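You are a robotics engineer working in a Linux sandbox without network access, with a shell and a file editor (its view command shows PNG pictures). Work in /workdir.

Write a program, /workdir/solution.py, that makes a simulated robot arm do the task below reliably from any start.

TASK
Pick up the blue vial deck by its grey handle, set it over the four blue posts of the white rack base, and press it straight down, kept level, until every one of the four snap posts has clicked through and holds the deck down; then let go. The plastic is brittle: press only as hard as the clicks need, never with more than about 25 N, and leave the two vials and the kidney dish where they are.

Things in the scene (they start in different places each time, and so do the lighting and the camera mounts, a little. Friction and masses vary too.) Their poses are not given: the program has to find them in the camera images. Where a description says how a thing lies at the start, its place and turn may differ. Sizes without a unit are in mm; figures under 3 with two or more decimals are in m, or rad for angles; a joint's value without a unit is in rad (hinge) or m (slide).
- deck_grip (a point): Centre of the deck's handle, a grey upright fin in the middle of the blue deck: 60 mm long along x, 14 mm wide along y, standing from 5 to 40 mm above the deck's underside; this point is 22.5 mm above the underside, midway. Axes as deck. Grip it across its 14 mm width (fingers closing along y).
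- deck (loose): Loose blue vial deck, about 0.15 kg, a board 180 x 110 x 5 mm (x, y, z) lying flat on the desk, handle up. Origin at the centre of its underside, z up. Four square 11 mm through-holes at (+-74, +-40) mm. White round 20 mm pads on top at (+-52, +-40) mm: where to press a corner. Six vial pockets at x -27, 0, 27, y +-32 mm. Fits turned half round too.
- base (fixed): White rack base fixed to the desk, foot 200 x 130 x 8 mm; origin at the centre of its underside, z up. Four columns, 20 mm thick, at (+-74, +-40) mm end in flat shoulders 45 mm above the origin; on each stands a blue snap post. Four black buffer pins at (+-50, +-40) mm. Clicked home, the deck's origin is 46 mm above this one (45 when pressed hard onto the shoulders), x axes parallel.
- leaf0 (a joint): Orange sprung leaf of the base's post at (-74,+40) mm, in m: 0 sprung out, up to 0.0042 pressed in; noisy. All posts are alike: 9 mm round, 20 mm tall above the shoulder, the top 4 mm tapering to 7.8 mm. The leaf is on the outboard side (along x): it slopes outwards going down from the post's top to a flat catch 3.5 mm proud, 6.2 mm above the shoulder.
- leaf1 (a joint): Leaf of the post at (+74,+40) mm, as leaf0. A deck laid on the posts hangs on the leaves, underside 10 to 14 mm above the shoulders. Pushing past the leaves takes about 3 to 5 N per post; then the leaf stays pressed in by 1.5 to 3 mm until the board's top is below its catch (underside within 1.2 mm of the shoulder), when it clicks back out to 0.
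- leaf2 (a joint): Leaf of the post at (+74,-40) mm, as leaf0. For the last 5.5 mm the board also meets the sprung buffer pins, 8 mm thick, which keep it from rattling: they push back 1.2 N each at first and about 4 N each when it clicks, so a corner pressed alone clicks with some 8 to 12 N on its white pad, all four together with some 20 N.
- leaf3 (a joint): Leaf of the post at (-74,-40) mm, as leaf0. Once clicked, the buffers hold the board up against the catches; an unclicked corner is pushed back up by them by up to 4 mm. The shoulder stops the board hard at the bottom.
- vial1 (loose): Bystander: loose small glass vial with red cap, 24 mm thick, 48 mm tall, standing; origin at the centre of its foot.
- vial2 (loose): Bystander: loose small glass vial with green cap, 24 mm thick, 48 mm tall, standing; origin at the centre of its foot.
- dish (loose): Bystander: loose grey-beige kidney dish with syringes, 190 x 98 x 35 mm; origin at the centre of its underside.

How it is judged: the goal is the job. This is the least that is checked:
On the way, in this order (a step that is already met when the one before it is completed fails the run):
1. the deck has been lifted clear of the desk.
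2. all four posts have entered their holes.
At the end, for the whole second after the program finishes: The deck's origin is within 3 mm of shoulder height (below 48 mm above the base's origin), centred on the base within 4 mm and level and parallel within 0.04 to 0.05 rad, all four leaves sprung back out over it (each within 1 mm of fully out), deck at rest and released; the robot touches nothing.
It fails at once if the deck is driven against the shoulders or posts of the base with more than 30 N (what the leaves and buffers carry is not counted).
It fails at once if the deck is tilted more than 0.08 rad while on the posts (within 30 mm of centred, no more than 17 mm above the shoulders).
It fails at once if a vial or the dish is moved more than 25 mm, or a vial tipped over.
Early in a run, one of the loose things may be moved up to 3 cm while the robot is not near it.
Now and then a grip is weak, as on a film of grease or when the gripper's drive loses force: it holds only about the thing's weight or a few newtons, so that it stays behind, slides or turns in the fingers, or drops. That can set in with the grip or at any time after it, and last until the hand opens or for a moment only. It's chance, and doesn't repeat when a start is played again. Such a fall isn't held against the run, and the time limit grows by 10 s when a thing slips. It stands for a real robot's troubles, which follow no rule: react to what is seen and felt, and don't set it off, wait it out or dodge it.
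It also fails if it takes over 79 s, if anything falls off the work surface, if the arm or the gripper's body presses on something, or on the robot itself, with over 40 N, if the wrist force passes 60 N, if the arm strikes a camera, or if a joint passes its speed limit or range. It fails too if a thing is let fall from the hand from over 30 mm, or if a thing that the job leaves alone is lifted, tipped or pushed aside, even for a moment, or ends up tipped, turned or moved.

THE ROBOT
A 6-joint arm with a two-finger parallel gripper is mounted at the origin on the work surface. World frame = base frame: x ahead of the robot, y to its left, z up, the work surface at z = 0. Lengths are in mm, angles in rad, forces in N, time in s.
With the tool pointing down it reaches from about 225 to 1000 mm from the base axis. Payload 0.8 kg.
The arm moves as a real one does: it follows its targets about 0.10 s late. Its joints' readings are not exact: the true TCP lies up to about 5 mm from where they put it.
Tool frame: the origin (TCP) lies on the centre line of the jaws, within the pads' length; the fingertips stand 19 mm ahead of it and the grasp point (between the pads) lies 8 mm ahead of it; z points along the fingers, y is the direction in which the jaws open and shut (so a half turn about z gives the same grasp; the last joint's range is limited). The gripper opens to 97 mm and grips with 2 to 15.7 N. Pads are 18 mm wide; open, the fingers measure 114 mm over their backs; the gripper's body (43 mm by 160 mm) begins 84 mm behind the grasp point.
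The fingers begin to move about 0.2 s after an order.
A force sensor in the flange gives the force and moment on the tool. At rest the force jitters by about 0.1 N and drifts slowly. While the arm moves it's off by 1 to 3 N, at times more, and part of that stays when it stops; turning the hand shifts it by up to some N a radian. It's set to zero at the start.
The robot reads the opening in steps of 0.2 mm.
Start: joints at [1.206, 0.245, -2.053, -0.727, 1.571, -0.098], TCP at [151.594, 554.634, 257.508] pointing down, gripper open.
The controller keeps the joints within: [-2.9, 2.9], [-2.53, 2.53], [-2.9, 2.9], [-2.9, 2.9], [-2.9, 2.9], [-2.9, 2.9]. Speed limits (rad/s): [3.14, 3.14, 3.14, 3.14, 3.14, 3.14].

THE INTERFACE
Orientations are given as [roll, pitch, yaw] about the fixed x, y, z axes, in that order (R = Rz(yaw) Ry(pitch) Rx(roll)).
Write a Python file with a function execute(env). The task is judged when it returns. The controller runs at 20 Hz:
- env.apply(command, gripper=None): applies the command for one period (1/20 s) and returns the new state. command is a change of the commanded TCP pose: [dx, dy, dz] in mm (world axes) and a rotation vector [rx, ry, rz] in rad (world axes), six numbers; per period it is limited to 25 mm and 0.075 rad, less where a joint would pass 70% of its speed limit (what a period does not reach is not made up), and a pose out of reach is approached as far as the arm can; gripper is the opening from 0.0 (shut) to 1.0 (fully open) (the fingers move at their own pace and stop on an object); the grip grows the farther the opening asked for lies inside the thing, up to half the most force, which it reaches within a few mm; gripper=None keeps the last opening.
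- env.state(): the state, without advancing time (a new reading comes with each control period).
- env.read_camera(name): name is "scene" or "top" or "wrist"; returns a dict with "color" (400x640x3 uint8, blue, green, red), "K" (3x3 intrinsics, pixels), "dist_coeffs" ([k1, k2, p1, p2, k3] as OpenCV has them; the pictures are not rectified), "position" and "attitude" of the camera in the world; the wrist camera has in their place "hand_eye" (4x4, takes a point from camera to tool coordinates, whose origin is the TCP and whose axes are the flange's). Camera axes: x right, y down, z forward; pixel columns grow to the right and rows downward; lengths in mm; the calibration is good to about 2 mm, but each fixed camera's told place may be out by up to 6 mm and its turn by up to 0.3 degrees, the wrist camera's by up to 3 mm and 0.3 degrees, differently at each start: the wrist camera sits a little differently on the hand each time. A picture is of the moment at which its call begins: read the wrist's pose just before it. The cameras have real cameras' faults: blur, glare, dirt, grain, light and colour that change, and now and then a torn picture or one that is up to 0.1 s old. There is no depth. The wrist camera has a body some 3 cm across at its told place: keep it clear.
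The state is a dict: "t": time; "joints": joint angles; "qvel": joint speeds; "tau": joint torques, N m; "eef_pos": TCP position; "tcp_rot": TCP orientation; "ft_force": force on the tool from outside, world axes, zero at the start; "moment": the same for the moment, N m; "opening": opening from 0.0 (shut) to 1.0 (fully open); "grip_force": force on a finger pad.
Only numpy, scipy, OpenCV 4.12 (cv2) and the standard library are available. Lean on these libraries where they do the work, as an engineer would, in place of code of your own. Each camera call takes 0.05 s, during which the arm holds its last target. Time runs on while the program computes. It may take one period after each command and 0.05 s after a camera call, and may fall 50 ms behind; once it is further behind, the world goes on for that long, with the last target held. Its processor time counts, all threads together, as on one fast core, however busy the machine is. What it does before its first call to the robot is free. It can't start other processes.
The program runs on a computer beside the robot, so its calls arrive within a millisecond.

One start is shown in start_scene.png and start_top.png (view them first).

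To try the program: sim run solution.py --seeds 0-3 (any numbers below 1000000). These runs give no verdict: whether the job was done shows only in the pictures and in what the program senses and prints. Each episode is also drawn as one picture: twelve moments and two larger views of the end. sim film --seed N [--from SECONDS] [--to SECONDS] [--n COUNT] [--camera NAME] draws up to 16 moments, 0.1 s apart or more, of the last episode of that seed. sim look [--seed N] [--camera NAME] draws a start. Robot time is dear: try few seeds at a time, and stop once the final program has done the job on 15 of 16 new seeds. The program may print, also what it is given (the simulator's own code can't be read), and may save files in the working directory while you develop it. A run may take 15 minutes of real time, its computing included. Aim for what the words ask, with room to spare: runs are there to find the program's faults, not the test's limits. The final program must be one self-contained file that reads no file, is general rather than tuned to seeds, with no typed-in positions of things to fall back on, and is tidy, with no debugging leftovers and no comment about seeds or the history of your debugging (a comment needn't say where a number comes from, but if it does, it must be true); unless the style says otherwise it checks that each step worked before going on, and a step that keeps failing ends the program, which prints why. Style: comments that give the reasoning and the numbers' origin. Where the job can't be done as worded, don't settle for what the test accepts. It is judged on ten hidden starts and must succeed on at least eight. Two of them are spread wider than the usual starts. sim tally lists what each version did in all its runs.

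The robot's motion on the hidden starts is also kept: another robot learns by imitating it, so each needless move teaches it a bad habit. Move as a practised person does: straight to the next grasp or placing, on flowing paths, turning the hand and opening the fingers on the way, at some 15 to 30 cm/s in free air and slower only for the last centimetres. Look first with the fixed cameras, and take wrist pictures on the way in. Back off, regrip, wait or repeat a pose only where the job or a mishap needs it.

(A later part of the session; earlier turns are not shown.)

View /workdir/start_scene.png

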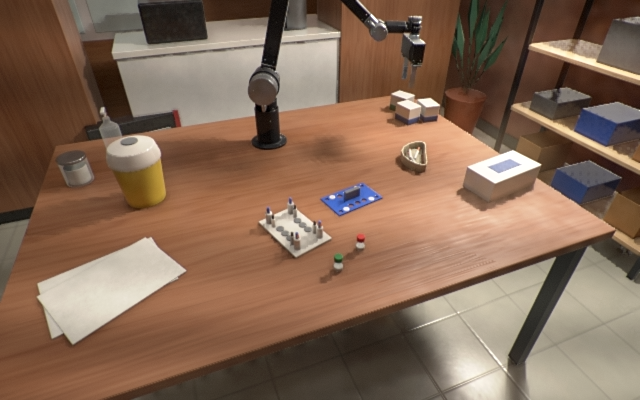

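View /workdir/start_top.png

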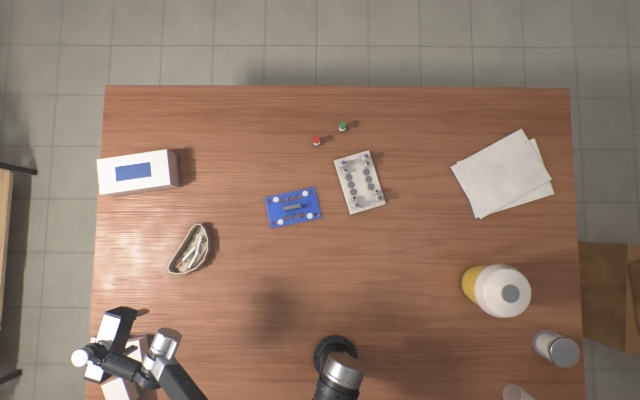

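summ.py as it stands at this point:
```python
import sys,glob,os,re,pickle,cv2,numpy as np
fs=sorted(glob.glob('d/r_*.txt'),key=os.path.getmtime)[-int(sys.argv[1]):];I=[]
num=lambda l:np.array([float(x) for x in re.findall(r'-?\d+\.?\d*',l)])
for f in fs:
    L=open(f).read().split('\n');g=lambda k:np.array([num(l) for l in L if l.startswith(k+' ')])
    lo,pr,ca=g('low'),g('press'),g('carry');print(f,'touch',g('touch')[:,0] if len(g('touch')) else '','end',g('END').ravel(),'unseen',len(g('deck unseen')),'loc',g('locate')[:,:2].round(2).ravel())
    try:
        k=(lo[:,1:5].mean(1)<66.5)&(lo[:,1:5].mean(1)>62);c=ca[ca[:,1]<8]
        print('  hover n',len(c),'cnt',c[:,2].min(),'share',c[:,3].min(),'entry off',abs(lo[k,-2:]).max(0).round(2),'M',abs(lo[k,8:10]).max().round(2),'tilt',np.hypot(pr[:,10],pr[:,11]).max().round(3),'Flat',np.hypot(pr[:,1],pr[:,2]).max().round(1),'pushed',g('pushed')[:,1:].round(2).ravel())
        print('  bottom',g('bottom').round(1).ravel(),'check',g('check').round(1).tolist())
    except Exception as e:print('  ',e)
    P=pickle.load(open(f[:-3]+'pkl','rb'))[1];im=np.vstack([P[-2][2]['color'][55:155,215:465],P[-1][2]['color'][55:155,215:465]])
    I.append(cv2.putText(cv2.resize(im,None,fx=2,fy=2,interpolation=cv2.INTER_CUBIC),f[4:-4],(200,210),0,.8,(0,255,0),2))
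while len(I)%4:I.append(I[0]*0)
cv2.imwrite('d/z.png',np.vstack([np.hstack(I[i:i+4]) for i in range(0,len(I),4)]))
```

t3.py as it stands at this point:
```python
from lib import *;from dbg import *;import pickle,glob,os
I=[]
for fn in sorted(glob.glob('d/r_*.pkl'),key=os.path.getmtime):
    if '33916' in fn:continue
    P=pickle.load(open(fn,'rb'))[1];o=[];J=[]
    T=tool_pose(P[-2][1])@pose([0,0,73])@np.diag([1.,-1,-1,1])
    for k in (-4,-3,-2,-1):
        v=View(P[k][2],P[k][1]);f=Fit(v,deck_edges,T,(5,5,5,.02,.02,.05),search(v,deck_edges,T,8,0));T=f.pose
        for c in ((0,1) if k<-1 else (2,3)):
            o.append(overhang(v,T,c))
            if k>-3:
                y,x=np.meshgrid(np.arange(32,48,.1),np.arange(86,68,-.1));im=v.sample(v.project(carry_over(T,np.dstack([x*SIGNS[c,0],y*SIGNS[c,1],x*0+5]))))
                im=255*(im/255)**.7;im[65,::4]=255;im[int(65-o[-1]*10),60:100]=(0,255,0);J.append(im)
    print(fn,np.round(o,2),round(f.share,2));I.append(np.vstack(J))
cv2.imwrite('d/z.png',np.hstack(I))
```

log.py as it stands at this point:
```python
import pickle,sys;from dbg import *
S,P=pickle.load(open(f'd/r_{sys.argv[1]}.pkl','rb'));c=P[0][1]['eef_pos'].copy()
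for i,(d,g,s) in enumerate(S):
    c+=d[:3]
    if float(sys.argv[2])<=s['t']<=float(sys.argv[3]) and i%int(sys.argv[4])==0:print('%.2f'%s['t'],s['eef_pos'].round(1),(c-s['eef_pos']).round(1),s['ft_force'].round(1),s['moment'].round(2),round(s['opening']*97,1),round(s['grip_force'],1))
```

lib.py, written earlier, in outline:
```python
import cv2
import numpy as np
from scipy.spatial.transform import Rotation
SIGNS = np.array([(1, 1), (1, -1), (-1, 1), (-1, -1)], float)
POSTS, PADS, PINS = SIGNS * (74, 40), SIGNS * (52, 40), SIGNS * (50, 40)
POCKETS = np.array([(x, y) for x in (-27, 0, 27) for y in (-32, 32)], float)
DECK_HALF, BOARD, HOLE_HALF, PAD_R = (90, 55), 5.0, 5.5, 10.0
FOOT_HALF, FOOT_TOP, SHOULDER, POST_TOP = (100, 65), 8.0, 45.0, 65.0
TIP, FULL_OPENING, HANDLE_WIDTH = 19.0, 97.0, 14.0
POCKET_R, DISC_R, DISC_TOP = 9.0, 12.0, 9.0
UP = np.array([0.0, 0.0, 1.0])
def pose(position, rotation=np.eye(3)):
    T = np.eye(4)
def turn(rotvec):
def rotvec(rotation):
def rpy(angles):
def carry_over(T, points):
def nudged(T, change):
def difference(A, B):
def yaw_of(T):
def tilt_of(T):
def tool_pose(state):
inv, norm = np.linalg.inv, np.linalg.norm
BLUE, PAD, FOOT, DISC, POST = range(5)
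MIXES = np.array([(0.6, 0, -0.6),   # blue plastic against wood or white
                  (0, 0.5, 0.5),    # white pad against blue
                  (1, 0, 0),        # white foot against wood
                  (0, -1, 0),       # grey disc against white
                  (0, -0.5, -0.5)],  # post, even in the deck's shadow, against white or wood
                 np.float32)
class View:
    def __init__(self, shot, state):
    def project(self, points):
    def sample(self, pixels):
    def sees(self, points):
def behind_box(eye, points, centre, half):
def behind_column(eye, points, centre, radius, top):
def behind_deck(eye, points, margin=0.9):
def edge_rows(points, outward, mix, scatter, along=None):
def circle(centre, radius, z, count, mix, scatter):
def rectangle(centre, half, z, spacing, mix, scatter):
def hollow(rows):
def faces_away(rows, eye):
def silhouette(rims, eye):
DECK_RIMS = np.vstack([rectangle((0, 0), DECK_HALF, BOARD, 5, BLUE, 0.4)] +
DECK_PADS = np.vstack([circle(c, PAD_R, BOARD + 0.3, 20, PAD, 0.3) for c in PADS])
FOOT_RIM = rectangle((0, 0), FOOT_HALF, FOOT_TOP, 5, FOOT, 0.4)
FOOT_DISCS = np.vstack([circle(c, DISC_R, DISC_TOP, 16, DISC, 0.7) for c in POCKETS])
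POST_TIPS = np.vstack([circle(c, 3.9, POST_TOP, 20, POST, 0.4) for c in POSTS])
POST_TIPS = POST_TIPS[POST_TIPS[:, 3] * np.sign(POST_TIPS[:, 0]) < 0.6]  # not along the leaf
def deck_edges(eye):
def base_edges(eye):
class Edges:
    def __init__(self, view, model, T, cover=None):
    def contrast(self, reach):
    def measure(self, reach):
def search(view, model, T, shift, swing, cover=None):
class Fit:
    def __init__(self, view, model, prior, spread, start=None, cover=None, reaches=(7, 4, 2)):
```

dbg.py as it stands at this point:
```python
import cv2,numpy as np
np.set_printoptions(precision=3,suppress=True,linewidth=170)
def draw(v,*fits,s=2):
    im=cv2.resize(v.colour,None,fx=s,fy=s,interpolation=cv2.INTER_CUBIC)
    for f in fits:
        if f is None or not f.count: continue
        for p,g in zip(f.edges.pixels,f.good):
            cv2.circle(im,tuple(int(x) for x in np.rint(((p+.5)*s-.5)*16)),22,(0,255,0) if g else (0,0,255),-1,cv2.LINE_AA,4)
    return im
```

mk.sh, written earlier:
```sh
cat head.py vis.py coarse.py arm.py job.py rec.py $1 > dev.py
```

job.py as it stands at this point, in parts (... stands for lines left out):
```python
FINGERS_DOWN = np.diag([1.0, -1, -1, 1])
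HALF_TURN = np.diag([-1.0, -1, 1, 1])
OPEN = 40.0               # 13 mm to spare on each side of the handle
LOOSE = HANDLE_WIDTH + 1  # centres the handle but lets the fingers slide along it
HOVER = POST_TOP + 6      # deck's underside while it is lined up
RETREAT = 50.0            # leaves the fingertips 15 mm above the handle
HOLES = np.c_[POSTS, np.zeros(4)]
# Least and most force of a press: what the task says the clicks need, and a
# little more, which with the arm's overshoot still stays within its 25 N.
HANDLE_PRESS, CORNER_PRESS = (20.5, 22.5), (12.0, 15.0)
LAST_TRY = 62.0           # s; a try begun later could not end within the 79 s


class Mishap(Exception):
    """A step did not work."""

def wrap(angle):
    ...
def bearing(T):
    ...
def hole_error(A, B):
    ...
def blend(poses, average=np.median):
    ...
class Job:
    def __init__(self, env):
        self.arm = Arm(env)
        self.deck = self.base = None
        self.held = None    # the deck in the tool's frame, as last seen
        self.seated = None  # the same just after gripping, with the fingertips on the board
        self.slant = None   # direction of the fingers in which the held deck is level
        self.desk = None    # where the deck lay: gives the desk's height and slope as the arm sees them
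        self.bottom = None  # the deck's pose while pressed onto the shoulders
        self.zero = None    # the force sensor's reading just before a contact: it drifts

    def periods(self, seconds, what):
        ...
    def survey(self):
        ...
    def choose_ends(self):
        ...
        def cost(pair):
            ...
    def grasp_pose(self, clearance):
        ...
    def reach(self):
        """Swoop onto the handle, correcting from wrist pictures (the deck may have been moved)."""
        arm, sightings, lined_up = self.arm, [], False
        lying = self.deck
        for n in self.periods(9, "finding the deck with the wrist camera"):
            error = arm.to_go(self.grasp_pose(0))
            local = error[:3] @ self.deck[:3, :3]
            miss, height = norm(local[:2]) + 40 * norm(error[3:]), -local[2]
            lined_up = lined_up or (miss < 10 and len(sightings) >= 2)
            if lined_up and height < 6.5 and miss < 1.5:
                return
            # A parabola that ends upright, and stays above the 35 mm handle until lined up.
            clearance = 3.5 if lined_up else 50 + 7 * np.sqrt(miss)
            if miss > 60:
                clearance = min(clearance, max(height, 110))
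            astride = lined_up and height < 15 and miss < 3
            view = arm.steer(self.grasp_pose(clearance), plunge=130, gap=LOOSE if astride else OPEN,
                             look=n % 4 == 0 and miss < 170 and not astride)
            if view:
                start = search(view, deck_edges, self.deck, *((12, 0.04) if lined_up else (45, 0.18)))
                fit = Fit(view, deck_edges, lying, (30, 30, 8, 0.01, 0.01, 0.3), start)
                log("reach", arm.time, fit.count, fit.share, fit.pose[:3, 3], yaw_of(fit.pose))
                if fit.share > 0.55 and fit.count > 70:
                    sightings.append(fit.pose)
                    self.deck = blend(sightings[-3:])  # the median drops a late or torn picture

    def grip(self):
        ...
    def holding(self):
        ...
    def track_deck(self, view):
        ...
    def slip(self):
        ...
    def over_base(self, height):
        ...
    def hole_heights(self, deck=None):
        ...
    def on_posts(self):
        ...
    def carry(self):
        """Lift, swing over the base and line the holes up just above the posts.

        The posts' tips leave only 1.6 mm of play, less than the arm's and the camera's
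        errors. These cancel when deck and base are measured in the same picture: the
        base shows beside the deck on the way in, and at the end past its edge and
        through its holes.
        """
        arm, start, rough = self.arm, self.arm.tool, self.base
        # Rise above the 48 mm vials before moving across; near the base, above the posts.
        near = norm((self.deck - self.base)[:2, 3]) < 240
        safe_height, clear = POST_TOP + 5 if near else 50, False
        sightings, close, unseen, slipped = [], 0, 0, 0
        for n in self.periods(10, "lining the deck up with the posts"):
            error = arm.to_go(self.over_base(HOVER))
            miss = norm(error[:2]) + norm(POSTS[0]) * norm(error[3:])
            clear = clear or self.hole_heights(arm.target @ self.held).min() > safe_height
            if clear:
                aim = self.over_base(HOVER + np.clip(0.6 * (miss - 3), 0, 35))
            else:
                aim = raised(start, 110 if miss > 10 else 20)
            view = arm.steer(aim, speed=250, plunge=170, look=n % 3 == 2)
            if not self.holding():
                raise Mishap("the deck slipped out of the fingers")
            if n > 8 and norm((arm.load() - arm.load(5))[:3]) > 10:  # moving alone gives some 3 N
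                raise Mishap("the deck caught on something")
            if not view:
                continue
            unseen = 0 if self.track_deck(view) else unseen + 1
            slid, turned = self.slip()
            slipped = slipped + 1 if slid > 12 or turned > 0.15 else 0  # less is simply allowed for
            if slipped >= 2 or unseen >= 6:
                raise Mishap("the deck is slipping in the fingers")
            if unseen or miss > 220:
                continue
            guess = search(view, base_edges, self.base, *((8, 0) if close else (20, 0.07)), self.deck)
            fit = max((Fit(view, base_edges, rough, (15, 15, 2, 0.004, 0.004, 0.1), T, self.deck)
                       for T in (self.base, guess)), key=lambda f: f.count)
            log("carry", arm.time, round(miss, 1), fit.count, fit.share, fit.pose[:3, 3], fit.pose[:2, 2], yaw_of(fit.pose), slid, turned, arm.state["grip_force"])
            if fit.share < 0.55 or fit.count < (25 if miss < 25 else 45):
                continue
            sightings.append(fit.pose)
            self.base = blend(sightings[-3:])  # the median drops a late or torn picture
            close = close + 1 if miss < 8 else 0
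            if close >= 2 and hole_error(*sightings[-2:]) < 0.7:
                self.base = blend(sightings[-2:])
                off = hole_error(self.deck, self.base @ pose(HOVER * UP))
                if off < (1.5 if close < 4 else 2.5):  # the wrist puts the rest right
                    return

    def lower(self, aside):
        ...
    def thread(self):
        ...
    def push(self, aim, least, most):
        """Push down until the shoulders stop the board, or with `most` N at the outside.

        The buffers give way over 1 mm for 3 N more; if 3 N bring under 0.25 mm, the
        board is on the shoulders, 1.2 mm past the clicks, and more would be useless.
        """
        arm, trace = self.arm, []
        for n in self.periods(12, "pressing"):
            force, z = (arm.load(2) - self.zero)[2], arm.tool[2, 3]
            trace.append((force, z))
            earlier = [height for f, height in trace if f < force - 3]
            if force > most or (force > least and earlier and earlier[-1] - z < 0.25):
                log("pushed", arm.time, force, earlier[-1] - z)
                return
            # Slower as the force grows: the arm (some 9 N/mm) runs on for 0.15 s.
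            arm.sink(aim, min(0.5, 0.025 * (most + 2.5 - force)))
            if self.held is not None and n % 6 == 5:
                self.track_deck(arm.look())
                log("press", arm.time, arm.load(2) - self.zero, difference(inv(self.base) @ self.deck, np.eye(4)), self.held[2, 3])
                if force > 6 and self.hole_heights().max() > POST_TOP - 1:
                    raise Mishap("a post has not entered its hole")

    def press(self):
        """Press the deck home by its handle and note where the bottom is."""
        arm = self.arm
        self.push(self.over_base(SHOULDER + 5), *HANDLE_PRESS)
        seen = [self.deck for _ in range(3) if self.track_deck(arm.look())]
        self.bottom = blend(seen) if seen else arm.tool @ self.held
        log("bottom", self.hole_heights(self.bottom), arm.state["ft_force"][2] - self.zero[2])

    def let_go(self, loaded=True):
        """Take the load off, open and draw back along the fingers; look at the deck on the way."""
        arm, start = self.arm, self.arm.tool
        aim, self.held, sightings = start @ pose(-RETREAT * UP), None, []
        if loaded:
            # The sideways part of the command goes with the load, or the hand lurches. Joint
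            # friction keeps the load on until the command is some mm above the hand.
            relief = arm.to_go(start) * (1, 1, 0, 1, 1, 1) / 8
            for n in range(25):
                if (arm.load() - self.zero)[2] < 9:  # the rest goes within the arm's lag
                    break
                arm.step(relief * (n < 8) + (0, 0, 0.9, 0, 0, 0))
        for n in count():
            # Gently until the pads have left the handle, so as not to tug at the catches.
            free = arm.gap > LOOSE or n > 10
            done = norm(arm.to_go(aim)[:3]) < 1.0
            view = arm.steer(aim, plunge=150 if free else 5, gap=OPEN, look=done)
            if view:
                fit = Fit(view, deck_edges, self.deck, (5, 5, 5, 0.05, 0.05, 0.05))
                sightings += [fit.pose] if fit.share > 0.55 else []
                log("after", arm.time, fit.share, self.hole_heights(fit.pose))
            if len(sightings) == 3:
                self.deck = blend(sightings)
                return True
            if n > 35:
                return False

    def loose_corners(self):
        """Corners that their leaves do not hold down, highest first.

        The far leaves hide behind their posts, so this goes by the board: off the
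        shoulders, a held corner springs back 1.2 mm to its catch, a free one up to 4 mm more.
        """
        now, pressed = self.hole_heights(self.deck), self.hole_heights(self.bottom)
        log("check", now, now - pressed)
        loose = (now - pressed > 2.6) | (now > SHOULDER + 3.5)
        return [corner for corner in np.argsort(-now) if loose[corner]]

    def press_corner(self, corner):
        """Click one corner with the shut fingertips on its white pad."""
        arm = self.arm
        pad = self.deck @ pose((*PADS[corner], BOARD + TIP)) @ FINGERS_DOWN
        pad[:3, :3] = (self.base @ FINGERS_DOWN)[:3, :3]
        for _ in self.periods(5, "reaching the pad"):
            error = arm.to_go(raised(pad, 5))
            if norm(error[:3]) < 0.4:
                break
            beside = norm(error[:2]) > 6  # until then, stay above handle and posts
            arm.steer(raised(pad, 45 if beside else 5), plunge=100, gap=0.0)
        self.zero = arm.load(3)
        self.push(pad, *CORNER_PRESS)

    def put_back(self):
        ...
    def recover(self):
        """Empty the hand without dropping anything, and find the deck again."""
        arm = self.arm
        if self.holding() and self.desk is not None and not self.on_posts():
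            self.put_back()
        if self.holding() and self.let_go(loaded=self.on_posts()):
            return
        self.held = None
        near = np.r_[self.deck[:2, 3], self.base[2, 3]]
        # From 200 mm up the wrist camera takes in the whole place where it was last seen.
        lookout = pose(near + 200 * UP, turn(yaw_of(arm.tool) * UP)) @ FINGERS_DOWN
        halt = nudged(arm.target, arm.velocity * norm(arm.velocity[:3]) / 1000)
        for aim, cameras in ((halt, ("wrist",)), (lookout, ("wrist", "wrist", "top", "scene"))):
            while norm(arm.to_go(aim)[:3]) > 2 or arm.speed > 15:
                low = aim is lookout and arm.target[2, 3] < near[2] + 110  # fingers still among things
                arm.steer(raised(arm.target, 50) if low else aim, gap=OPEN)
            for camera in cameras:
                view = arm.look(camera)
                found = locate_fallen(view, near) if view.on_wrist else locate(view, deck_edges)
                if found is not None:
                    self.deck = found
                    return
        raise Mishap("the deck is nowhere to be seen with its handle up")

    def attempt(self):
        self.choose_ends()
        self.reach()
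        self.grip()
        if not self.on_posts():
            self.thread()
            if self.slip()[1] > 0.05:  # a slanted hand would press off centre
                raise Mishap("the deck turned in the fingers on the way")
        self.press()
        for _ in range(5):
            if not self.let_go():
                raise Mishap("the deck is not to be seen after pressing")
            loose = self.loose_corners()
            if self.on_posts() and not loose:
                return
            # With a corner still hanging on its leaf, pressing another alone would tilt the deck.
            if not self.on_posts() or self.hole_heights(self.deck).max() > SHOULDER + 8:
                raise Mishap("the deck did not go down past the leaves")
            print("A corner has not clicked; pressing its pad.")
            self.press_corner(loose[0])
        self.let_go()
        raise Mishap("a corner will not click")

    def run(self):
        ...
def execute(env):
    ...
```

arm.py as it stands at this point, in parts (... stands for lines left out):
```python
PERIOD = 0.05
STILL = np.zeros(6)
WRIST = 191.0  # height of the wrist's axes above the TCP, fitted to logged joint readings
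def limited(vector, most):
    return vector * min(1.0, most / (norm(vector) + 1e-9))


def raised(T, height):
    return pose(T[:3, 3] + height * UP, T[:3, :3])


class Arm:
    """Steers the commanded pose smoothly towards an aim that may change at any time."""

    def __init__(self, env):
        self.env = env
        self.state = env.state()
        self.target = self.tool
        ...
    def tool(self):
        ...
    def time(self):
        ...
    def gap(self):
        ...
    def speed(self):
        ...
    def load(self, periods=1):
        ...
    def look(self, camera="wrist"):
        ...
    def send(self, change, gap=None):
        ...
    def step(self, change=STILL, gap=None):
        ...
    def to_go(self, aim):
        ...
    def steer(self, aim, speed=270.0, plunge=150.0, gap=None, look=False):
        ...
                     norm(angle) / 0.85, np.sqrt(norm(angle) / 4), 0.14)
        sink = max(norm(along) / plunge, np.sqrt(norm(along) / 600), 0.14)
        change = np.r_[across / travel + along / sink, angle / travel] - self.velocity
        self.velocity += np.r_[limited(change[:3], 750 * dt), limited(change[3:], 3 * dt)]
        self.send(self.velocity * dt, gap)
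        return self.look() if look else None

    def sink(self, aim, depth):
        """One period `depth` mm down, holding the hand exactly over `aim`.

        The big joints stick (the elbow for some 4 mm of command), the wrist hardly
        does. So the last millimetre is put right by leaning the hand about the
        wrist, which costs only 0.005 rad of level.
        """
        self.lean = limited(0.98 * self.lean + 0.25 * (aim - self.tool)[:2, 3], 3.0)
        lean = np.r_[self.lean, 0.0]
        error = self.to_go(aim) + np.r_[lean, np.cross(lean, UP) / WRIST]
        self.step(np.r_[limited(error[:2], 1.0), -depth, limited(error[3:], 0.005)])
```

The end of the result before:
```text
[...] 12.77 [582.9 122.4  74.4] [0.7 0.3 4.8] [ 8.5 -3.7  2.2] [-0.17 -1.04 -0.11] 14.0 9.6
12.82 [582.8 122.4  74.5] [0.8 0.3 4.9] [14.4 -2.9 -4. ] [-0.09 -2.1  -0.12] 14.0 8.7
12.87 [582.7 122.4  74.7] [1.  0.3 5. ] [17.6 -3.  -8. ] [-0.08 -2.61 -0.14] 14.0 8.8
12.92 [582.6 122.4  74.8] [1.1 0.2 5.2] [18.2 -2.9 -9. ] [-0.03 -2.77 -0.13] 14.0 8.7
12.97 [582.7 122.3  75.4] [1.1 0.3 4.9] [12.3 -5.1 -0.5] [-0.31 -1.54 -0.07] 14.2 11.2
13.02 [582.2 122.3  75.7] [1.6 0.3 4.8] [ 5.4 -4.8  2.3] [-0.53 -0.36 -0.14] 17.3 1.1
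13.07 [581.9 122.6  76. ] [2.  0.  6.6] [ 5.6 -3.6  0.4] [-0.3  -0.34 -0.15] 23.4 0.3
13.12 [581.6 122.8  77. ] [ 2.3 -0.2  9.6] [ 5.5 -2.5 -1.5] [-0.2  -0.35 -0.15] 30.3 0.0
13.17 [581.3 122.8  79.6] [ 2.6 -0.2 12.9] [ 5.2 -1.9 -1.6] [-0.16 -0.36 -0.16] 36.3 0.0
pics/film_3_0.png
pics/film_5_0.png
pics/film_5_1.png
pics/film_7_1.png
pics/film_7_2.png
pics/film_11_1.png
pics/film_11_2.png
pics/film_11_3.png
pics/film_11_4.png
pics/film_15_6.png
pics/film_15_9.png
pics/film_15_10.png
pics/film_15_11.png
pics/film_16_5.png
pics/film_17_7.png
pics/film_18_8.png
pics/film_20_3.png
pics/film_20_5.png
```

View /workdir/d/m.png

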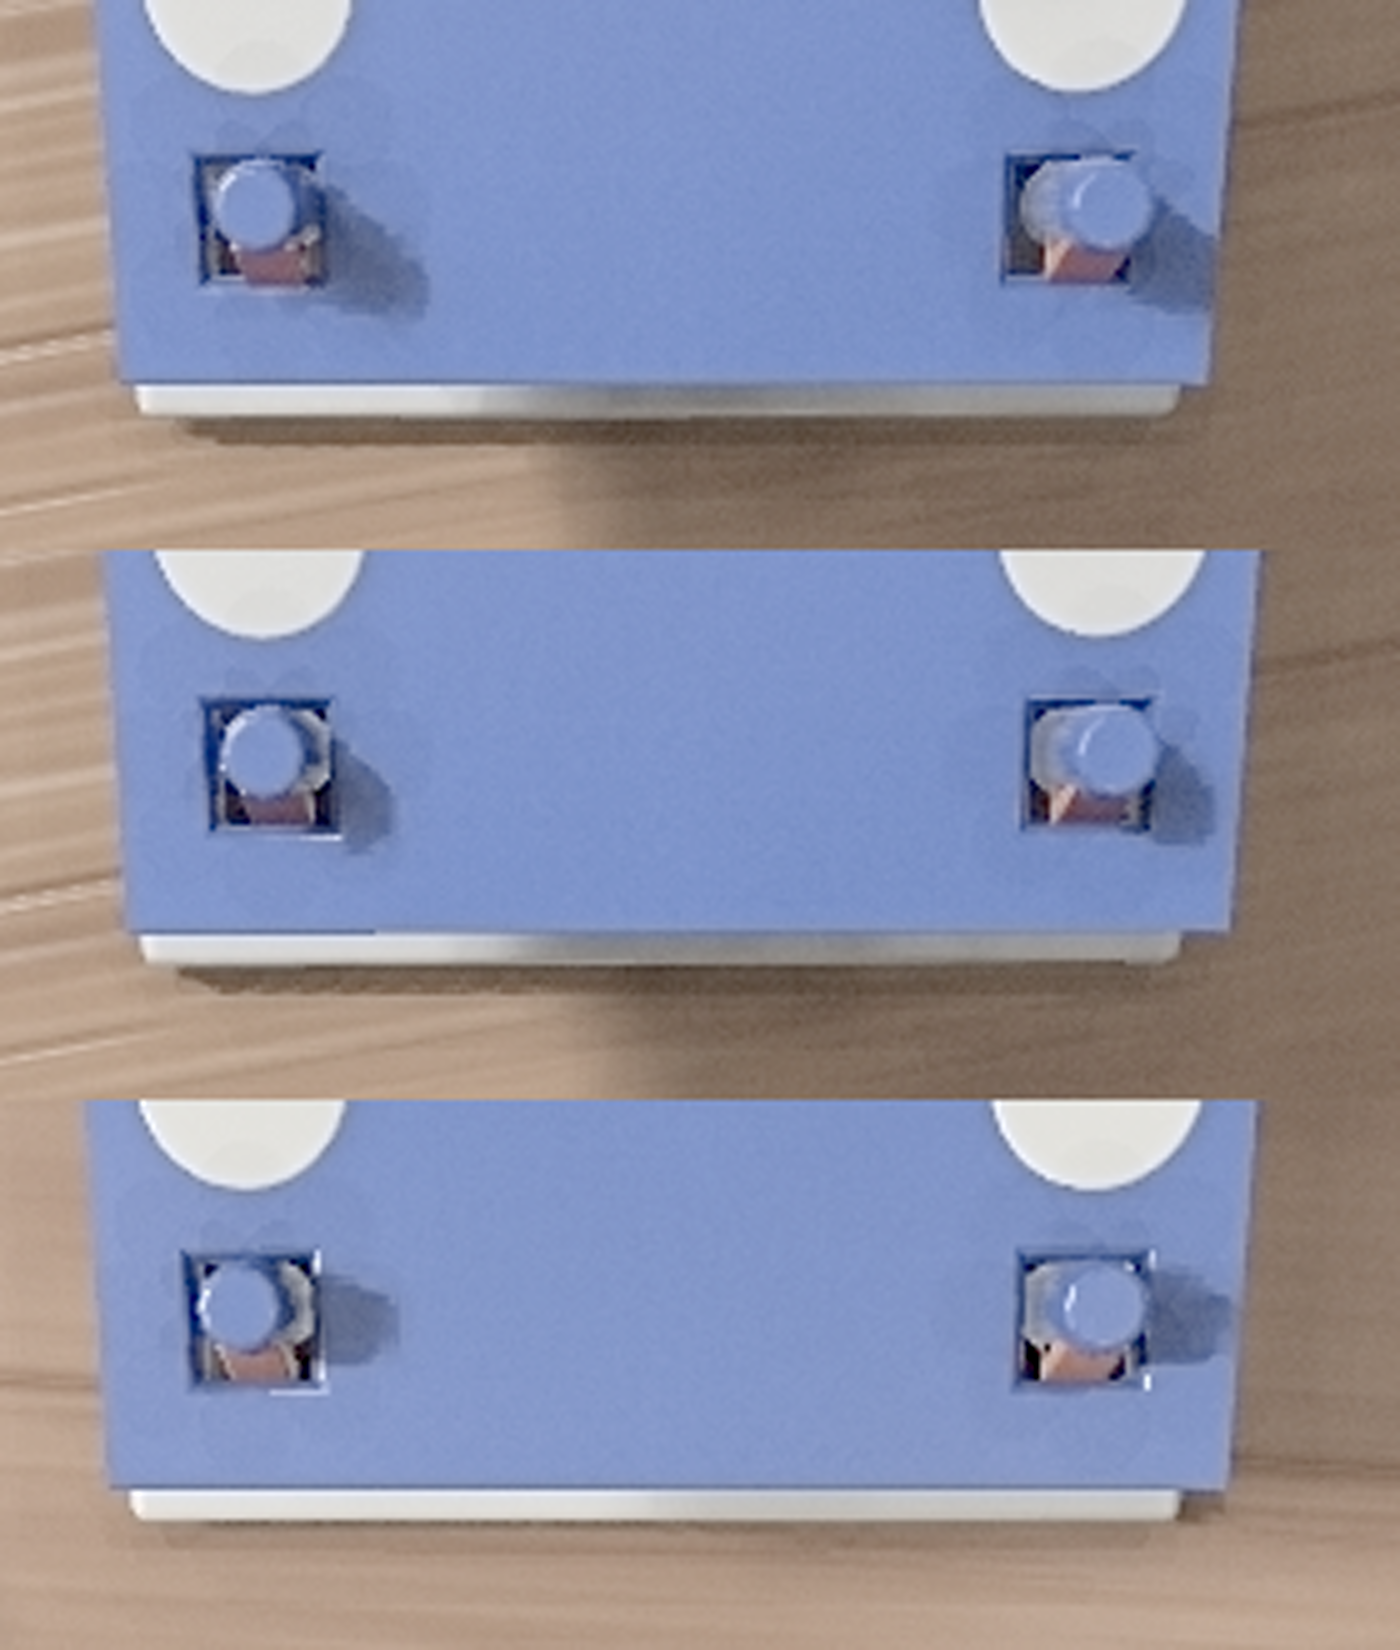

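```bash
cd /workdir; python3 - <<'E'
s=open('job.py').read()
def rep(a,b):
    global s
    assert s.count(a)==1,a
    s=s.replace(a,b)
a=s.index("    def let_go(");b=s.index("            if view:\n                fit = Fit(view, deck_edges, self.deck, (5")
s=s[:a]+'''    def ease_off(self):
        """Take the load off; fingers that spread under load wedge on the board.

        Joint friction keeps the load on until the command is some mm above the hand.
        By then the grip has slackened, so nothing tugs at the catches; meanwhile the
        wrist yields to sideways force.
        """
        arm = self.arm
        relief, slack = arm.to_go(arm.tool) * (1, 1, 0, 1, 1, 1) / 8, arm.gap + 1.5
        for n in range(25):
            force = (arm.load() - self.zero)[:3]
            if force[2] < 7:  # the rest goes within the arm's lag
                return
            change = relief * (n < 8) + leaning(limited(0.025 * force[:2], 0.3))
            arm.step(change + (0, 0, 0.9, 0, 0, 0), gap=slack if n >= 3 else None)

    def let_go(self):
        """Open, draw back along the fingers and look at the deck; False if it is not seen."""
        arm = self.arm
        aim, self.held, sightings = arm.tool @ pose(-RETREAT * UP), None, []
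        for n in count():
            free = arm.gap > HANDLE_WIDTH + 0.7 or n > 10  # the pads have left the handle
            done = norm(arm.to_go(aim)[:3]) < 1.0
            view = arm.steer(aim, plunge=120 if free else 5, gap=OPEN, look=done)
'''+s[b:]
rep("""        if self.holding() and self.desk is not None and not self.on_posts():
            self.put_back()
        if self.holding() and self.let_go(loaded=self.on_posts()):""","""        if self.on_posts():
            self.ease_off()
        elif self.holding() and self.desk is not None:
            self.put_back()
        if self.holding() and self.let_go():""")
rep("""self.zero[2])

    def ease_off""","""self.zero[2])
        self.ease_off()

    def ease_off""")
rep("        self.push(pad, *CORNER_PRESS)\n","        self.push(pad, *CORNER_PRESS)\n        self.ease_off()\n")
rep("loose = (now - pressed > 2.6) | (now > SHOULDER + 3.5)","""# Measured above the shoulders, held corners read up to 3.2 mm and free ones over 5 mm.
        loose = now - min(pressed.min(), SHOULDER + 0.5) > 4.0""")
rep("(20.5, 22.5)","(20.5, 23.0)")
open('job.py','w').write(s)
s=open('arm.py').read()
rep("""        lean = np.r_[self.lean, 0.0]
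        error = self.to_go(aim) + np.r_[lean, np.cross(lean, UP) / WRIST]""","        error = self.to_go(aim) + leaning(self.lean)")
rep("class Arm:",'''def leaning(xy):
    """The change of pose that moves the TCP by xy with the wrist's joints alone."""
    shift = np.r_[xy, 0.0]
    return np.r_[shift, np.cross(shift, UP) / WRIST]


class Arm:''')
open('arm.py','w').write(s)
E
cat > f_back.py <<'E'
_s=Job.slip;_n=[0]
def _slip(s):
    if _n[0]<2 and norm((s.arm.tool-s.base)[:2,3])<170:
        _n[0]+=1;return 20,0
    return _s(s)
Job.slip=_slip
E
sh mk.sh f_under.py; sim run dev.py --seeds 3 | grep -v drawn; grep -E '^(pushed|bottom|check)' $(ls -t d/r_*.txt|head -1)
sh mk.sh f_back.py; sim run dev.py --seeds 12 | grep -v drawn
sh mk.sh f_drop.py; echo DIST=35 >> dev.py; sim run dev.py --seeds 13;  grep -E '^(fallen|reach|seated|deck|locate)' $(ls -t d/r_*.txt|head -1); python3 summ.py 3; python3 t3.py 2>/dev/null | tail -3
```

```text
seed 3: ran (24.16 s, 0.21 s of it while the program computed)
  peaks (forces smoothed over 0.04 s; joint_speed as a share of its limit): {'wrist_N': 15.34, 'joint_speed': 0.26}
  printed:
    At 5.8 s: the deck slipped out of the fingers.
    A corner has not clicked; pressing its pad.
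    Done: the deck is held down at all four posts.
    /workdir/d/r_40869.pkl
1 run
bottom [46.056 45.857 50.153 49.953] 13.351
check [47.117 47.118 51.521 51.522] [1.061 1.261 1.369 1.569]
pushed 19.908 13.176 0.12
check [47.773 47.335 46.688 46.25 ] [ 1.717  1.478 -3.465 -3.703]
seed 12: ran (24.68 s, 0.43 s of it while the program computed)
  peaks (forces smoothed over 0.04 s; joint_speed as a share of its limit): {'wrist_N': 22.71, 'joint_speed': 0.46}
  printed:
    At 7.1 s: the deck is slipping in the fingers.
    Done: the deck is held down at all four posts.
    /workdir/d/r_34889.pkl
1 run
seed 13: ran (18.27 s, 0.32 s of it while the program computed)
  peaks (forces smoothed over 0.04 s; joint_speed as a share of its limit): {'wrist_N': 23.66, 'joint_speed': 0.24}
  printed:
    Done: the deck is held down at all four posts.
    /workdir/d/r_51466.pkl
seed 13 drawn, picture: /workdir/pics/film_23_13.png
1 run
locate deck_edges 0.931 0.98 [607.828 -91.602   0.001] 0.024
locate base_edges 0.911 0.978 [528.21  104.159   0.001] -0.19
reach 2.808 263 0.97 [ 598.071 -126.092    7.684] 0.021
reach 3.15 267 0.957 [ 604.024 -144.25     6.448] -0.002
reach 3.45 287 0.99 [ 602.351 -141.899    1.643] 0.001
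reach 3.758 195 0.99 [ 596.042 -127.751    5.533] 0.024
reach 4.008 210 0.977 [ 595.425 -127.523    5.552] 0.027
reach 4.258 176 0.951 [ 595.097 -127.368    5.445] 0.03
seated [ 0.233  0.952 21.957] 14.007 9.934
d/r_40869.txt touch [5.1   8.258] end [21.558] unseen 0 loc [0.93 0.98 0.89 0.98]
  hover n 3 cnt 43.0 share 0.946 entry off [0.64 0.32] M 0.01 tilt 0.032 Flat 2.9 pushed [13.18  0.12]
  bottom [46.1 45.9 50.2 50.  13.4] check [[47.1, 47.1, 51.5, 51.5, 1.1, 1.3, 1.4, 1.6], [47.8, 47.3, 46.7, 46.2, 1.7, 1.5, -3.5, -3.7]]
d/r_34889.txt touch [ 5.192 12.842] end [21.992] unseen 0 loc [0.93 0.99 0.94 1.  ]
  hover n 3 cnt 43.0 share 0.935 entry off [0.23 0.37] M 0.02 tilt 0.033 Flat 11.8 pushed [20.7   0.21]
  bottom [44.6 45.2 45.2 45.8 22. ] check [[46.2, 46.7, 46.2, 46.8, 1.6, 1.6, 1.0, 1.0]]
d/r_51466.txt touch [5.508] end [15.658] unseen 0 loc [0.93 0.98 0.91 0.98]
  hover n 5 cnt 17.0 share 0.929 entry off [1.03 0.15] M 0.02 tilt 0.04 Flat 6.7 pushed [23.4   0.12]
  bottom [45.5 45.6 45.4 45.5 24.4] check [[46.9, 46.7, 47.8, 47.6, 1.4, 1.1, 2.4, 2.0]]
d/r_40869.pkl [ 0.95  2.55 -0.62  3.05  0.77  3.16  3.39  0.92] 0.04
d/r_34889.pkl [1.56 1.36 1.56 1.38 1.6  1.4  4.16 3.92] 0.84
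d/r_51466.pkl [3.83 3.71 3.82 3.75 3.79 3.76 1.05 0.86] 0.84
```

```bash
cd /workdir; grep -h ^press d/r_34889.txt; echo; grep -hE '^(carry|press)' d/r_51466.txt;  python3 log.py 51466 13.9 15.1 1; python3 log.py 34889 7 11.5 5; sim tally | tail -5
```

```bash
cd /workdir; cp $(ls -t pics/film_*_3.png|head -1) d/m.png
```

View /workdir/d/m.png

```text
press 17.592 [-1.933 -0.223  9.673  0.002  0.521  0.015] [ 0.57   0.391 56.356 -0.004  0.007  0.001] 21.561
press 17.942 [-0.872  0.545 12.099  0.136  0.181 -0.003] [ 0.505  0.365 55.155 -0.005  0.007  0.   ] 21.538
press 18.292 [-0.356  0.355 13.49  -0.001  0.119  0.008] [ 0.432  0.246 53.693 -0.005  0.007  0.   ] 21.512
press 18.642 [ 0.35  -0.88  11.977 -0.123  0.143 -0.016] [ 0.057  0.059 51.267 -0.006  0.032 -0.001] 21.539
press 18.992 [-2.054  0.002 12.767 -0.036  0.4   -0.027] [ 0.045  0.072 49.029 -0.007  0.026 -0.001] 21.535
press 19.342 [-8.725 -1.092 16.75  -0.396  1.641 -0.028] [-0.569  0.531 47.104 -0.005  0.027 -0.   ] 21.548
press 19.692 [-11.807  -0.541  19.634  -0.193   2.19   -0.069] [-0.404  0.844 46.237 -0.007  0.017  0.001] 21.481
press 20.042 [-5.531  0.424 17.363  0.028  1.118 -0.008] [ 0.696  1.021 45.532 -0.007  0.008  0.002] 21.421

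carry 6.858 178.1 133 0.704 [523.129  92.777   4.694] [-0.018  0.008] -0.179 0.112 0.005 9.361
carry 7.058 114.7 114 0.82 [522.702  94.784   3.225] [-0.016  0.008] -0.176 0.081 0.006 9.357
carry 7.258 63.1 110 0.948 [522.706  95.305   3.445] [-0.017  0.008] -0.174 0.072 0.006 9.356
carry 7.458 22.2 52 0.897 [523.033  94.879   5.106] [-0.013  0.008] -0.175 0.059 0.004 9.365
carry 7.658 3.1 17 1.0 [521.825  96.572   3.642] [-0.013  0.01 ] -0.188 0.078 0.003 9.353
carry 7.858 0.4 39 1.0 [522.619  96.305   4.894] [-0.012  0.011] -0.187 6.874 0.007 0.0
carry 8.058 0.5 52 0.929 [522.502  96.364   4.855] [-0.011  0.009] -0.188 5.758 0.006 7.827
carry 8.258 0.5 58 0.967 [522.628  96.261   4.915] [-0.011  0.009] -0.189 5.721 0.005 7.826
carry 8.458 0.1 57 0.983 [522.647  96.212   4.921] [-0.011  0.009] -0.188 5.738 0.005 7.826
press 10.158 [-1.67  -0.144 10.583  0.025  0.319  0.013] [ 0.772  0.204 56.28  -0.001  0.008  0.   ] 27.604
press 10.508 [-0.512  0.203 12.141  0.068  0.023  0.004] [ 0.48   0.142 54.937 -0.002  0.008  0.   ] 27.613
press 10.858 [ 3.752 -0.662  5.362 -0.017 -0.616  0.062] [-0.592 -0.06  52.716 -0.001  0.034  0.002] 27.466
press 11.208 [ 0.664 -0.189 11.469 -0.01  -0.093  0.037] [-0.547 -0.003 50.497 -0.005  0.04   0.001] 27.466
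press 11.558 [-6.503  1.741 14.49   0.334  1.047  0.026] [-1.299  0.011 47.856 -0.004  0.027  0.001] 27.29
press 11.908 [-6.445 -0.886 16.032 -0.056  1.108  0.045] [-1.31   0.026 47.408 -0.003  0.023  0.001] 26.315
press 12.258 [-3.534 -0.284 15.738 -0.016  0.559  0.058] [-1.34   0.03  46.919 -0.004  0.014  0.001] 25.777
press 12.608 [-1.46  -0.183 16.657 -0.033  0.215  0.043] [-1.408  0.054 46.504 -0.007  0.014  0.001] 25.364
press 12.958 [ 1.078 -0.385 17.028  0.026 -0.214  0.059] [-1.421  0.026 46.457 -0.005  0.012  0.001] 24.49
press 13.308 [ 0.828  0.21  17.378  0.149 -0.215  0.065] [-1.415  0.033 46.283 -0.005  0.011  0.001] 23.468
press 13.658 [-0.487  0.064 17.307  0.16   0.035  0.054] [-1.447  0.029 46.361 -0.007  0.011  0.001] 22.059
press 14.008 [-5.027 -0.478 21.587  0.089  0.716  0.006] [-1.297  0.066 45.549 -0.003  0.     0.001] 21.889
13.91 [521.4  98.   72.4] [-2.6 -0.5 -4.4] [ 1.1  4.1 19.1] [ 0.1   0.54 -0.13] 14.0 14.2
13.96 [521.4  98.   72.3] [-2.7 -0.4 -4.5] [-0.5  3.2 21.5] [ 0.08  0.88 -0.15] 14.0 15.1
14.06 [521.4  97.9  72.3] [-2.7 -0.4 -4.5] [-2.2  2.9 22.8] [ 0.06  1.12 -0.16] 14.0 15.7
14.26 [521.5  97.9  72.3] [-2.6 -0.4 -3.6] [-2.   2.4 23.1] [ 0.    1.19 -0.15] 14.0 15.9
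14.31 [521.5  97.9  72.3] [-2.5 -0.4 -2.7] [-2.4  2.2 23. ] [ 0.    1.19 -0.15] 14.0 15.9
14.36 [521.5  98.   72.3] [-2.5 -0.4 -1.8] [-1.8  2.4 23.1] [ 0.    1.19 -0.15] 14.0 15.9
14.41 [521.5  97.9  72.3] [-2.4 -0.5 -0.9] [-2.2  2.5 23. ] [ 0.    1.19 -0.15] 14.0 15.9
14.46 [521.5  97.9  72.3] [-2.3 -0.5 -0. ] [-1.6  2.3 23.4] [ 0.01  1.1  -0.15] 14.0 15.9
14.51 [521.4  98.   72.3] [-2.1 -0.5  0.8] [ 1.7  3.5 19.7] [ 0.07  0.5  -0.15] 14.0 14.4
14.56 [521.4  98.   72.6] [-1.9 -0.5  1.4] [ 6.3  4.6 14.5] [ 0.11 -0.16 -0.12] 14.0 13.4
14.61 [521.3  97.7  73. ] [-1.5 -0.1  2. ] [ 6.4  1.6 12.3] [-0.27 -0.2  -0.14] 15.0 6.4
14.66 [521.3  97.5  73.3] [-1.4  0.   2.5] [7.1 1.6 9.7] [-0.32 -0.38 -0.16] 15.3 5.2
14.71 [521.   97.4  73.6] [-1.2  0.   3.2] [9.4 2.3 3.9] [-0.18 -0.83 -0.17] 15.3 2.1
14.76 [520.5  97.5  73.7] [-0.6 -0.   5. ] [7.9 3.4 2.8] [ 0.01 -0.49 -0.16] 15.5 1.3
14.81 [519.6  97.6  74. ] [ 0.4 -0.1  8.4] [ 6.9  5.3 -1.4] [ 0.33 -0.33 -0.14] 15.5 1.0
14.86 [518.9  97.7  75.8] [ 1.2 -0.2 12.2] [ 5.3  4.6 -1.4] [ 0.15 -0.07 -0.15] 15.5 0.4
14.91 [518.5  97.8  79.8] [ 1.6 -0.2 14.2] [ 4.8  4.1 -1.8] [ 0.1  -0.05 -0.15] 15.5 0.3
14.96 [518.3  97.8  85.8] [ 1.9 -0.2 14.2] [ 6.1  3.8 -0.4] [ 0.01 -0.   -0.14] 18.8 0.0
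15.01 [517.9  97.8  92.5] [ 2.2 -0.2 13.5] [ 5.7  3.8 -0.6] [ 0.   -0.01 -0.15] 24.8 0.0
15.06 [517.3  97.8  98.9] [ 2.8 -0.1 12.3] [5.  2.7 0. ] [ 0.   -0.02 -0.15] 31.7 0.0
7.24 [557.5 113.  136.1] [ 1.1  9.3 -4.8] [-0.5  1.8 -0.6] [-0.06  0.01 -0.01] 14.0 7.9
7.54 [560.4 119.8 128.8] [ -1.8 -15.1  -6. ] [ 1.2  3.1 -1.8] [-0.03  0.02  0.  ] 14.0 7.9
7.84 [560.9  75.6 123.8] [ -3.6 -22.4  -2.1] [ 0.4  2.5 -2.5] [-0.07  0.02 -0.02] 14.0 7.9
8.19 [559.1  20.1 120.3] [ -3.1 -18.2   1.4] [-0.1  3.1 -2.4] [-0.04 -0.02 -0.02] 14.0 7.9
8.49 [558.3 -26.4 120.8] [ -3.5 -18.8  -0.8] [ 0.1  2.6 -2.1] [-0.04 -0.03 -0.01] 14.0 7.9
8.79 [559.6 -61.7 102.7] [ -5.7  -4.7 -17.8] [ 0.2  0.6 -1.1] [-0.08 -0.02 -0.01] 14.0 7.9
9.09 [558.1 -65.3  61.6] [ -4.2  -2.3 -19. ] [-0.2 -0.1 -1.2] [-0.01  0.02 -0.  ] 14.0 7.9
9.44 [555.  -66.6  28.4] [-0.8 -1.1 -3. ] [-0.9  0.3 -1.8] [-0.01 -0.    0.01] 14.0 7.9
9.69 [556.  -67.3  27.2] [-1.2 -0.2 -2.6] [-4.7  1.6 10.6] [0.11 0.75 0.03] 14.0 8.6
9.94 [555.1 -67.   27.4] [-0.5 -0.5  9.7] [-0.7  1.1  0.4] [ 0.02 -0.06  0.02] 36.3 0.1
10.19 [554.7 -66.9  55.4] [-0.4 -0.6  9.9] [-0.4 -0.1  0.5] [-0.03 -0.02  0.  ] 39.9 0.0
10.44 [554.8 -66.9  74.4] [-0.6 -0.6 -0. ] [-0.7  0.9  0.2] [-0.05 -0.04 -0.01] 39.9 0.0
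10.84 [554.1 -67.2  76. ] [ 2.8 -2.   6.7] [-0.3 -0.2 -0.3] [-0.01 -0.07  0.02] 39.9 0.0
11.29 [560.2 -70.8  89.9] [  0.1  -0.5 -12.1] [-1.3  0.8 -0.2] [-0.02 -0.05  0.02] 39.9 0.0
version 10, dev.py: 2 runs, on seeds 3,5; peak wrist force 16 N, highest fall 0 mm, largest shift of a thing to be left alone 0 mm
version 11, dev.py: 1 runs, on seeds 3; peak wrist force 15 N, highest fall 0 mm, largest shift of a thing to be left alone 0 mm
version 12, dev.py: 1 runs, on seeds 12; peak wrist force 23 N, highest fall 0 mm, largest shift of a thing to be left alone 0 mm
version 13, dev.py: 1 runs, on seeds 13; peak wrist force 24 N, highest fall 8 mm, largest shift of a thing to be left alone 0 mm
The program as it stands hasn't run.
```

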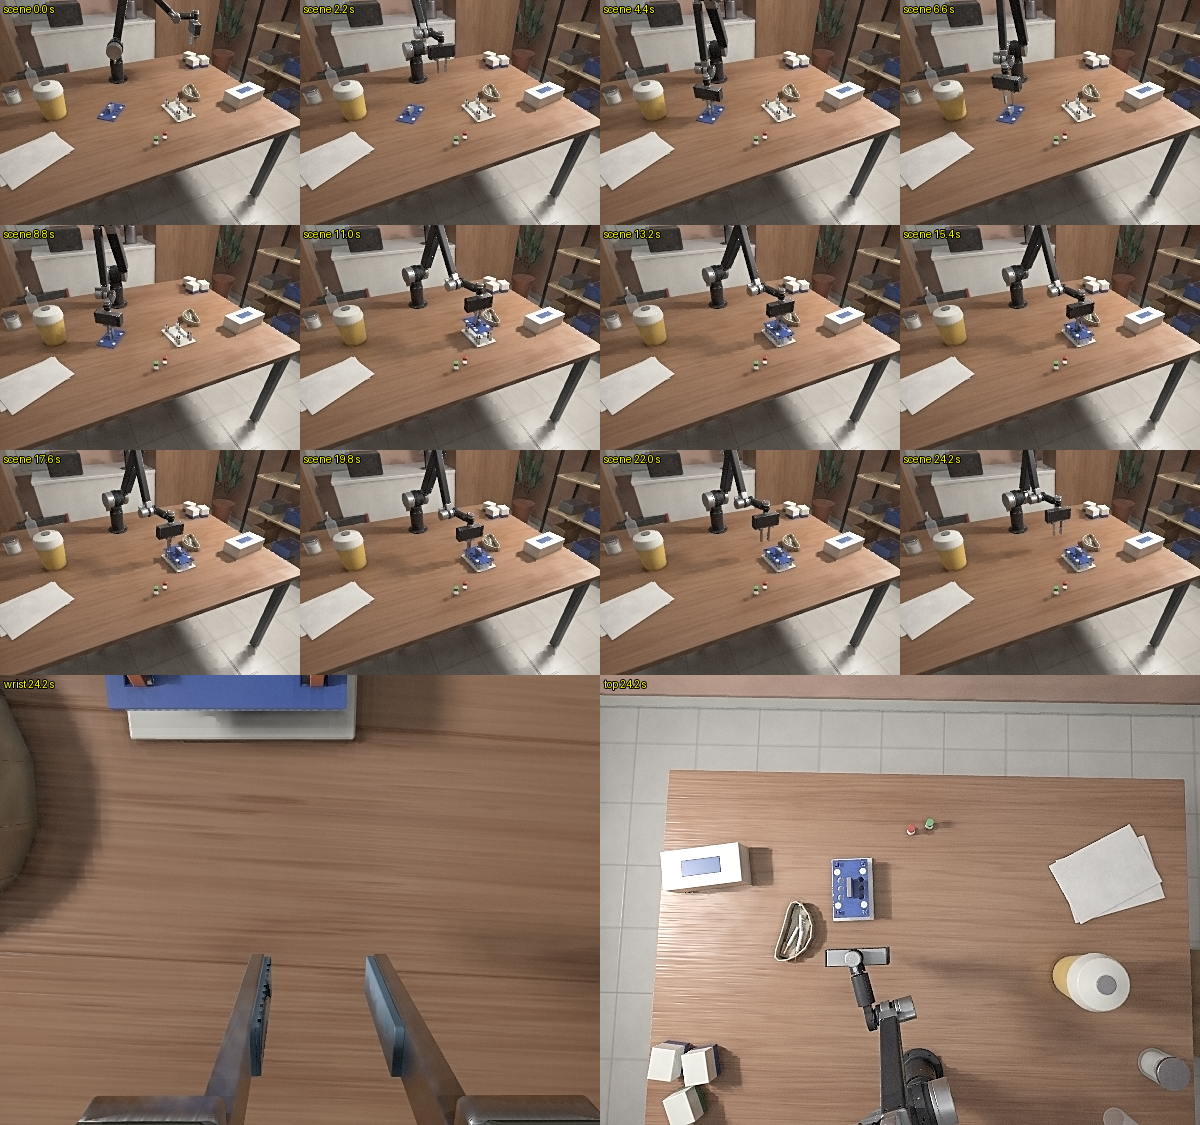

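```bash
cd /workdir; python3 - <<'E'
s=open('job.py').read()
def rep(a,b):
    global s
    assert s.count(a)==1,a
    s=s.replace(a,b)
rep("""            if miss > 60:
                clearance = min(clearance, max(height, 110))
""","""            clearance = min(clearance, max(height, 110 if miss > 60 else 50))  # no needless climb
            among_things = height < 40 and miss > 10 and not lined_up  # only after a mishap
            aim = raised(arm.target, 30) if among_things else self.grasp_pose(clearance)
""")
rep("arm.steer(self.grasp_pose(clearance), plunge=130","arm.steer(aim, plunge=130")
rep("(45, 0.18)","(55, 0.18)")
rep("elif self.holding() and self.desk is not None:","elif self.holding() and self.lifted:")
rep("        arm, start, rough = self.arm, self.arm.tool, self.base\n","        arm, start, rough = self.arm, self.arm.tool, self.base\n        self.lifted = True\n")
rep("    def attempt(self):\n",'    def attempt(self):\n        """The whole job, from wherever the deck now lies."""\n        self.lifted = False\n')
rep("        self.deck = self.base = None\n","        self.deck = self.base = None  # latest poses in the world\n        self.lifted = False\n")
rep("""            force, z = (arm.load(2) - self.zero)[2], arm.tool[2, 3]
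""","""            load = arm.load(2) - self.zero
            force, z = load[2], arm.tool[2, 3]
""")
rep("""            arm.sink(aim, min(0.5, 0.025 * (most + 2.5 - force)))
""","""            # The wrist gives way to sideways force over 6 N.
            arm.sink(aim, min(0.5, 0.025 * (most + 2.5 - force)),
                     give=0.05 * (load[:2] - limited(load[:2], 6.0)))
""")
rep("""earlier[-1] - z)
                return
""","""earlier[-1] - z)
                print(f"Pressed with {force:.1f} N.")
                return
""")
rep("""        log("check\"""","""        print("Corners above the shoulders, mm:", np.round(now - SHOULDER, 1))
        log("check\"""")
rep("""        # Measured above the shoulders, held corners read up to 3.2 mm and free ones over 5 mm.
""","""        # With the errors of measuring, held corners read up to some 3 mm, free ones 5 mm or more.
""")
open('job.py','w').write(s)
s=open('arm.py').read()
rep("def sink(self, aim, depth):","def sink(self, aim, depth, give=0.0):")
rep("[:2, 3], 3.0)","[:2, 3] + give, 4.0)")
open('arm.py','w').write(s)
E
for i in $(seq 20 59); do sim look --seed $i --camera top >/dev/null; done
cat vis.py coarse.py leaf.py > lib.py; echo 'def log(*a):pass' >> lib.py
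python3 - <<'E'
from lib import *;from dbg import *;import pickle
n,s,c=pickle.load(open('d/r_51466.pkl','rb'))[1][0];o=[]
for i in range(20,60):
    v=View(dict(c,color=cv2.imread(f'pics/look_{i}.png')),s);r=[i]
    for m in (deck_edges,base_edges):
        sc,T=match(v,m,DESK);r+=[sc,locate(v,m) is not None,*T[:2,3],yaw_of(T)]
    o.append(r+[np.hypot(r[3]-r[8],r[4]-r[9])])
o=np.array(o);print(o.min(0),o.max(0),sep='\n');print(o[np.minimum(o[:,1],o[:,6]).argsort()[:5]])
L,S,d,b=pickle.load(open('d/p1.pkl','rb'))
for i in (0,7,8):
    v=View(L[i][1],L[i][0]);T=pose([550,120,4],turn(UP*1.4));f=Fit(v,deck_edges,T,[30,30,8,.01,.01,.3],search(v,deck_edges,T,55,.18));print(f.pose[:3,3],f.count,f.share)
E
sh mk.sh f_drop.py; sed -i 's/_d\[0\]<=3/_d[0]<=14/; s/_d\[0\]==4/_d[0]==-1/' dev.py; echo DIST=12 >> dev.py; sim run dev.py --seeds 14; sh mk.sh; sim run dev.py --seeds 15-17 | grep -v drawn; python3 summ.py 4; python3 t3.py 2>/dev/null | tail -4
```

```text
seed 14: ran (19.77 s, 0.28 s of it while the program computed)
  peaks (forces smoothed over 0.04 s; joint_speed as a share of its limit): {'wrist_N': 24.49, 'joint_speed': 0.47}
  printed:
    At 8.8 s: the deck is slipping in the fingers.
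    Pressed with 21.9 N.
    Corners above the shoulders, mm: [ 1.9  1.5  0.1 -0.3]
    Done: the deck is held down at all four posts.
    /workdir/d/r_47564.pkl
seed 14 drawn, picture: /workdir/pics/film_24_14.png
1 run
seed 15: ran (16.04 s, 0.24 s of it while the program computed)
  peaks (forces smoothed over 0.04 s; joint_speed as a share of its limit): {'wrist_N': 22.24, 'joint_speed': 0.21}
  printed:
    Pressed with 22.2 N.
    Corners above the shoulders, mm: [1.4 2.2 0.9 1.7]
    Done: the deck is held down at all four posts.
    /workdir/d/r_23828.pkl
seed 16: ran (17.76 s, 0.26 s of it while the program computed)
  peaks (forces smoothed over 0.04 s; joint_speed as a share of its limit): {'wrist_N': 21.49, 'joint_speed': 0.2}
  printed:
    Pressed with 22.4 N.
    Corners above the shoulders, mm: [1.8 1.7 0.8 0.7]
    Done: the deck is held down at all four posts.
    /workdir/d/r_25905.pkl
seed 17: ran (16.72 s, 0.17 s of it while the program computed)
  peaks (forces smoothed over 0.04 s; joint_speed as a share of its limit): {'wrist_N': 24.54, 'joint_speed': 0.23}
  printed:
    Pressed with 23.3 N.
    Corners above the shoulders, mm: [1.3 2.3 1.5 2.5]
    Done: the deck is held down at all four posts.
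    /workdir/d/r_54422.pkl
3 run
d/r_47564.txt touch [ 5.275 11.825] end [17.175] unseen 0 loc [0.93 0.98 0.9  1.  ]
   too many indices for array: array is 1-dimensional, but 2 were indexed
d/r_23828.txt touch [3.992] end [13.442] unseen 0 loc [0.95 0.99 0.93 1.  ]
  hover n 4 cnt 35.0 share 0.833 entry off [0.45 0.18] M 0.02 tilt 0.032 Flat 6.8 pushed [22.2   0.11]
  bottom [45.  45.7 45.4 46.1 22.7] check [[46.4, 47.2, 45.9, 46.7, 1.5, 1.6, 0.5, 0.6]]
d/r_25905.txt touch [5.608] end [15.208] unseen 0 loc [0.93 0.98 0.92 1.  ]
  hover n 3 cnt 47.0 share 0.927 entry off [0.36 0.32] M 0.02 tilt 0.03 Flat 6.9 pushed [22.35  0.12]
  bottom [45.2 45.6 45.  45.3 22.8] check [[46.8, 46.7, 45.8, 45.7, 1.6, 1.1, 0.8, 0.4]]
d/r_54422.txt touch [4.675] end [14.175] unseen 0 loc [0.94 0.98 0.94 0.99]
  hover n 3 cnt 36.0 share 0.912 entry off [0.58 0.17] M 0.04 tilt 0.026 Flat 7.4 pushed [23.33  0.12]
  bottom [45.6 46.  46.3 46.7 25.6] check [[46.3, 47.3, 46.5, 47.4, 0.7, 1.3, 0.1, 0.7]]
d/r_47564.pkl [2.28 2.36 2.27 2.33 2.25 2.33 3.08 2.76] 0.86
d/r_23828.pkl [1.94 1.93 1.89 1.93 1.99 1.94 3.15 2.97] 0.85
d/r_25905.pkl [2.42 2.25 2.51 2.35 2.55 2.34 3.42 3.09] 0.83
d/r_54422.pkl [2.11 2.14 2.31 2.34 2.38 2.45 2.81 2.62] 0.83
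[ WARN:0@4.512] global loadsave.cpp:275 findDecoder imread_('pics/look_53.png'): can't open/read file: check file path/integrity
Traceback (most recent call last):
  File "<stdin>", line 4, in <module>
  File "/workdir/lib.py", line 91, in __init__
    self.smooth = cv2.GaussianBlur(self.colour.astype(np.float32), (0, 0), 0.8)
                                   ^^^^^^^^^^^^^^^^^^
AttributeError: 'NoneType' object has no attribute 'astype'
```

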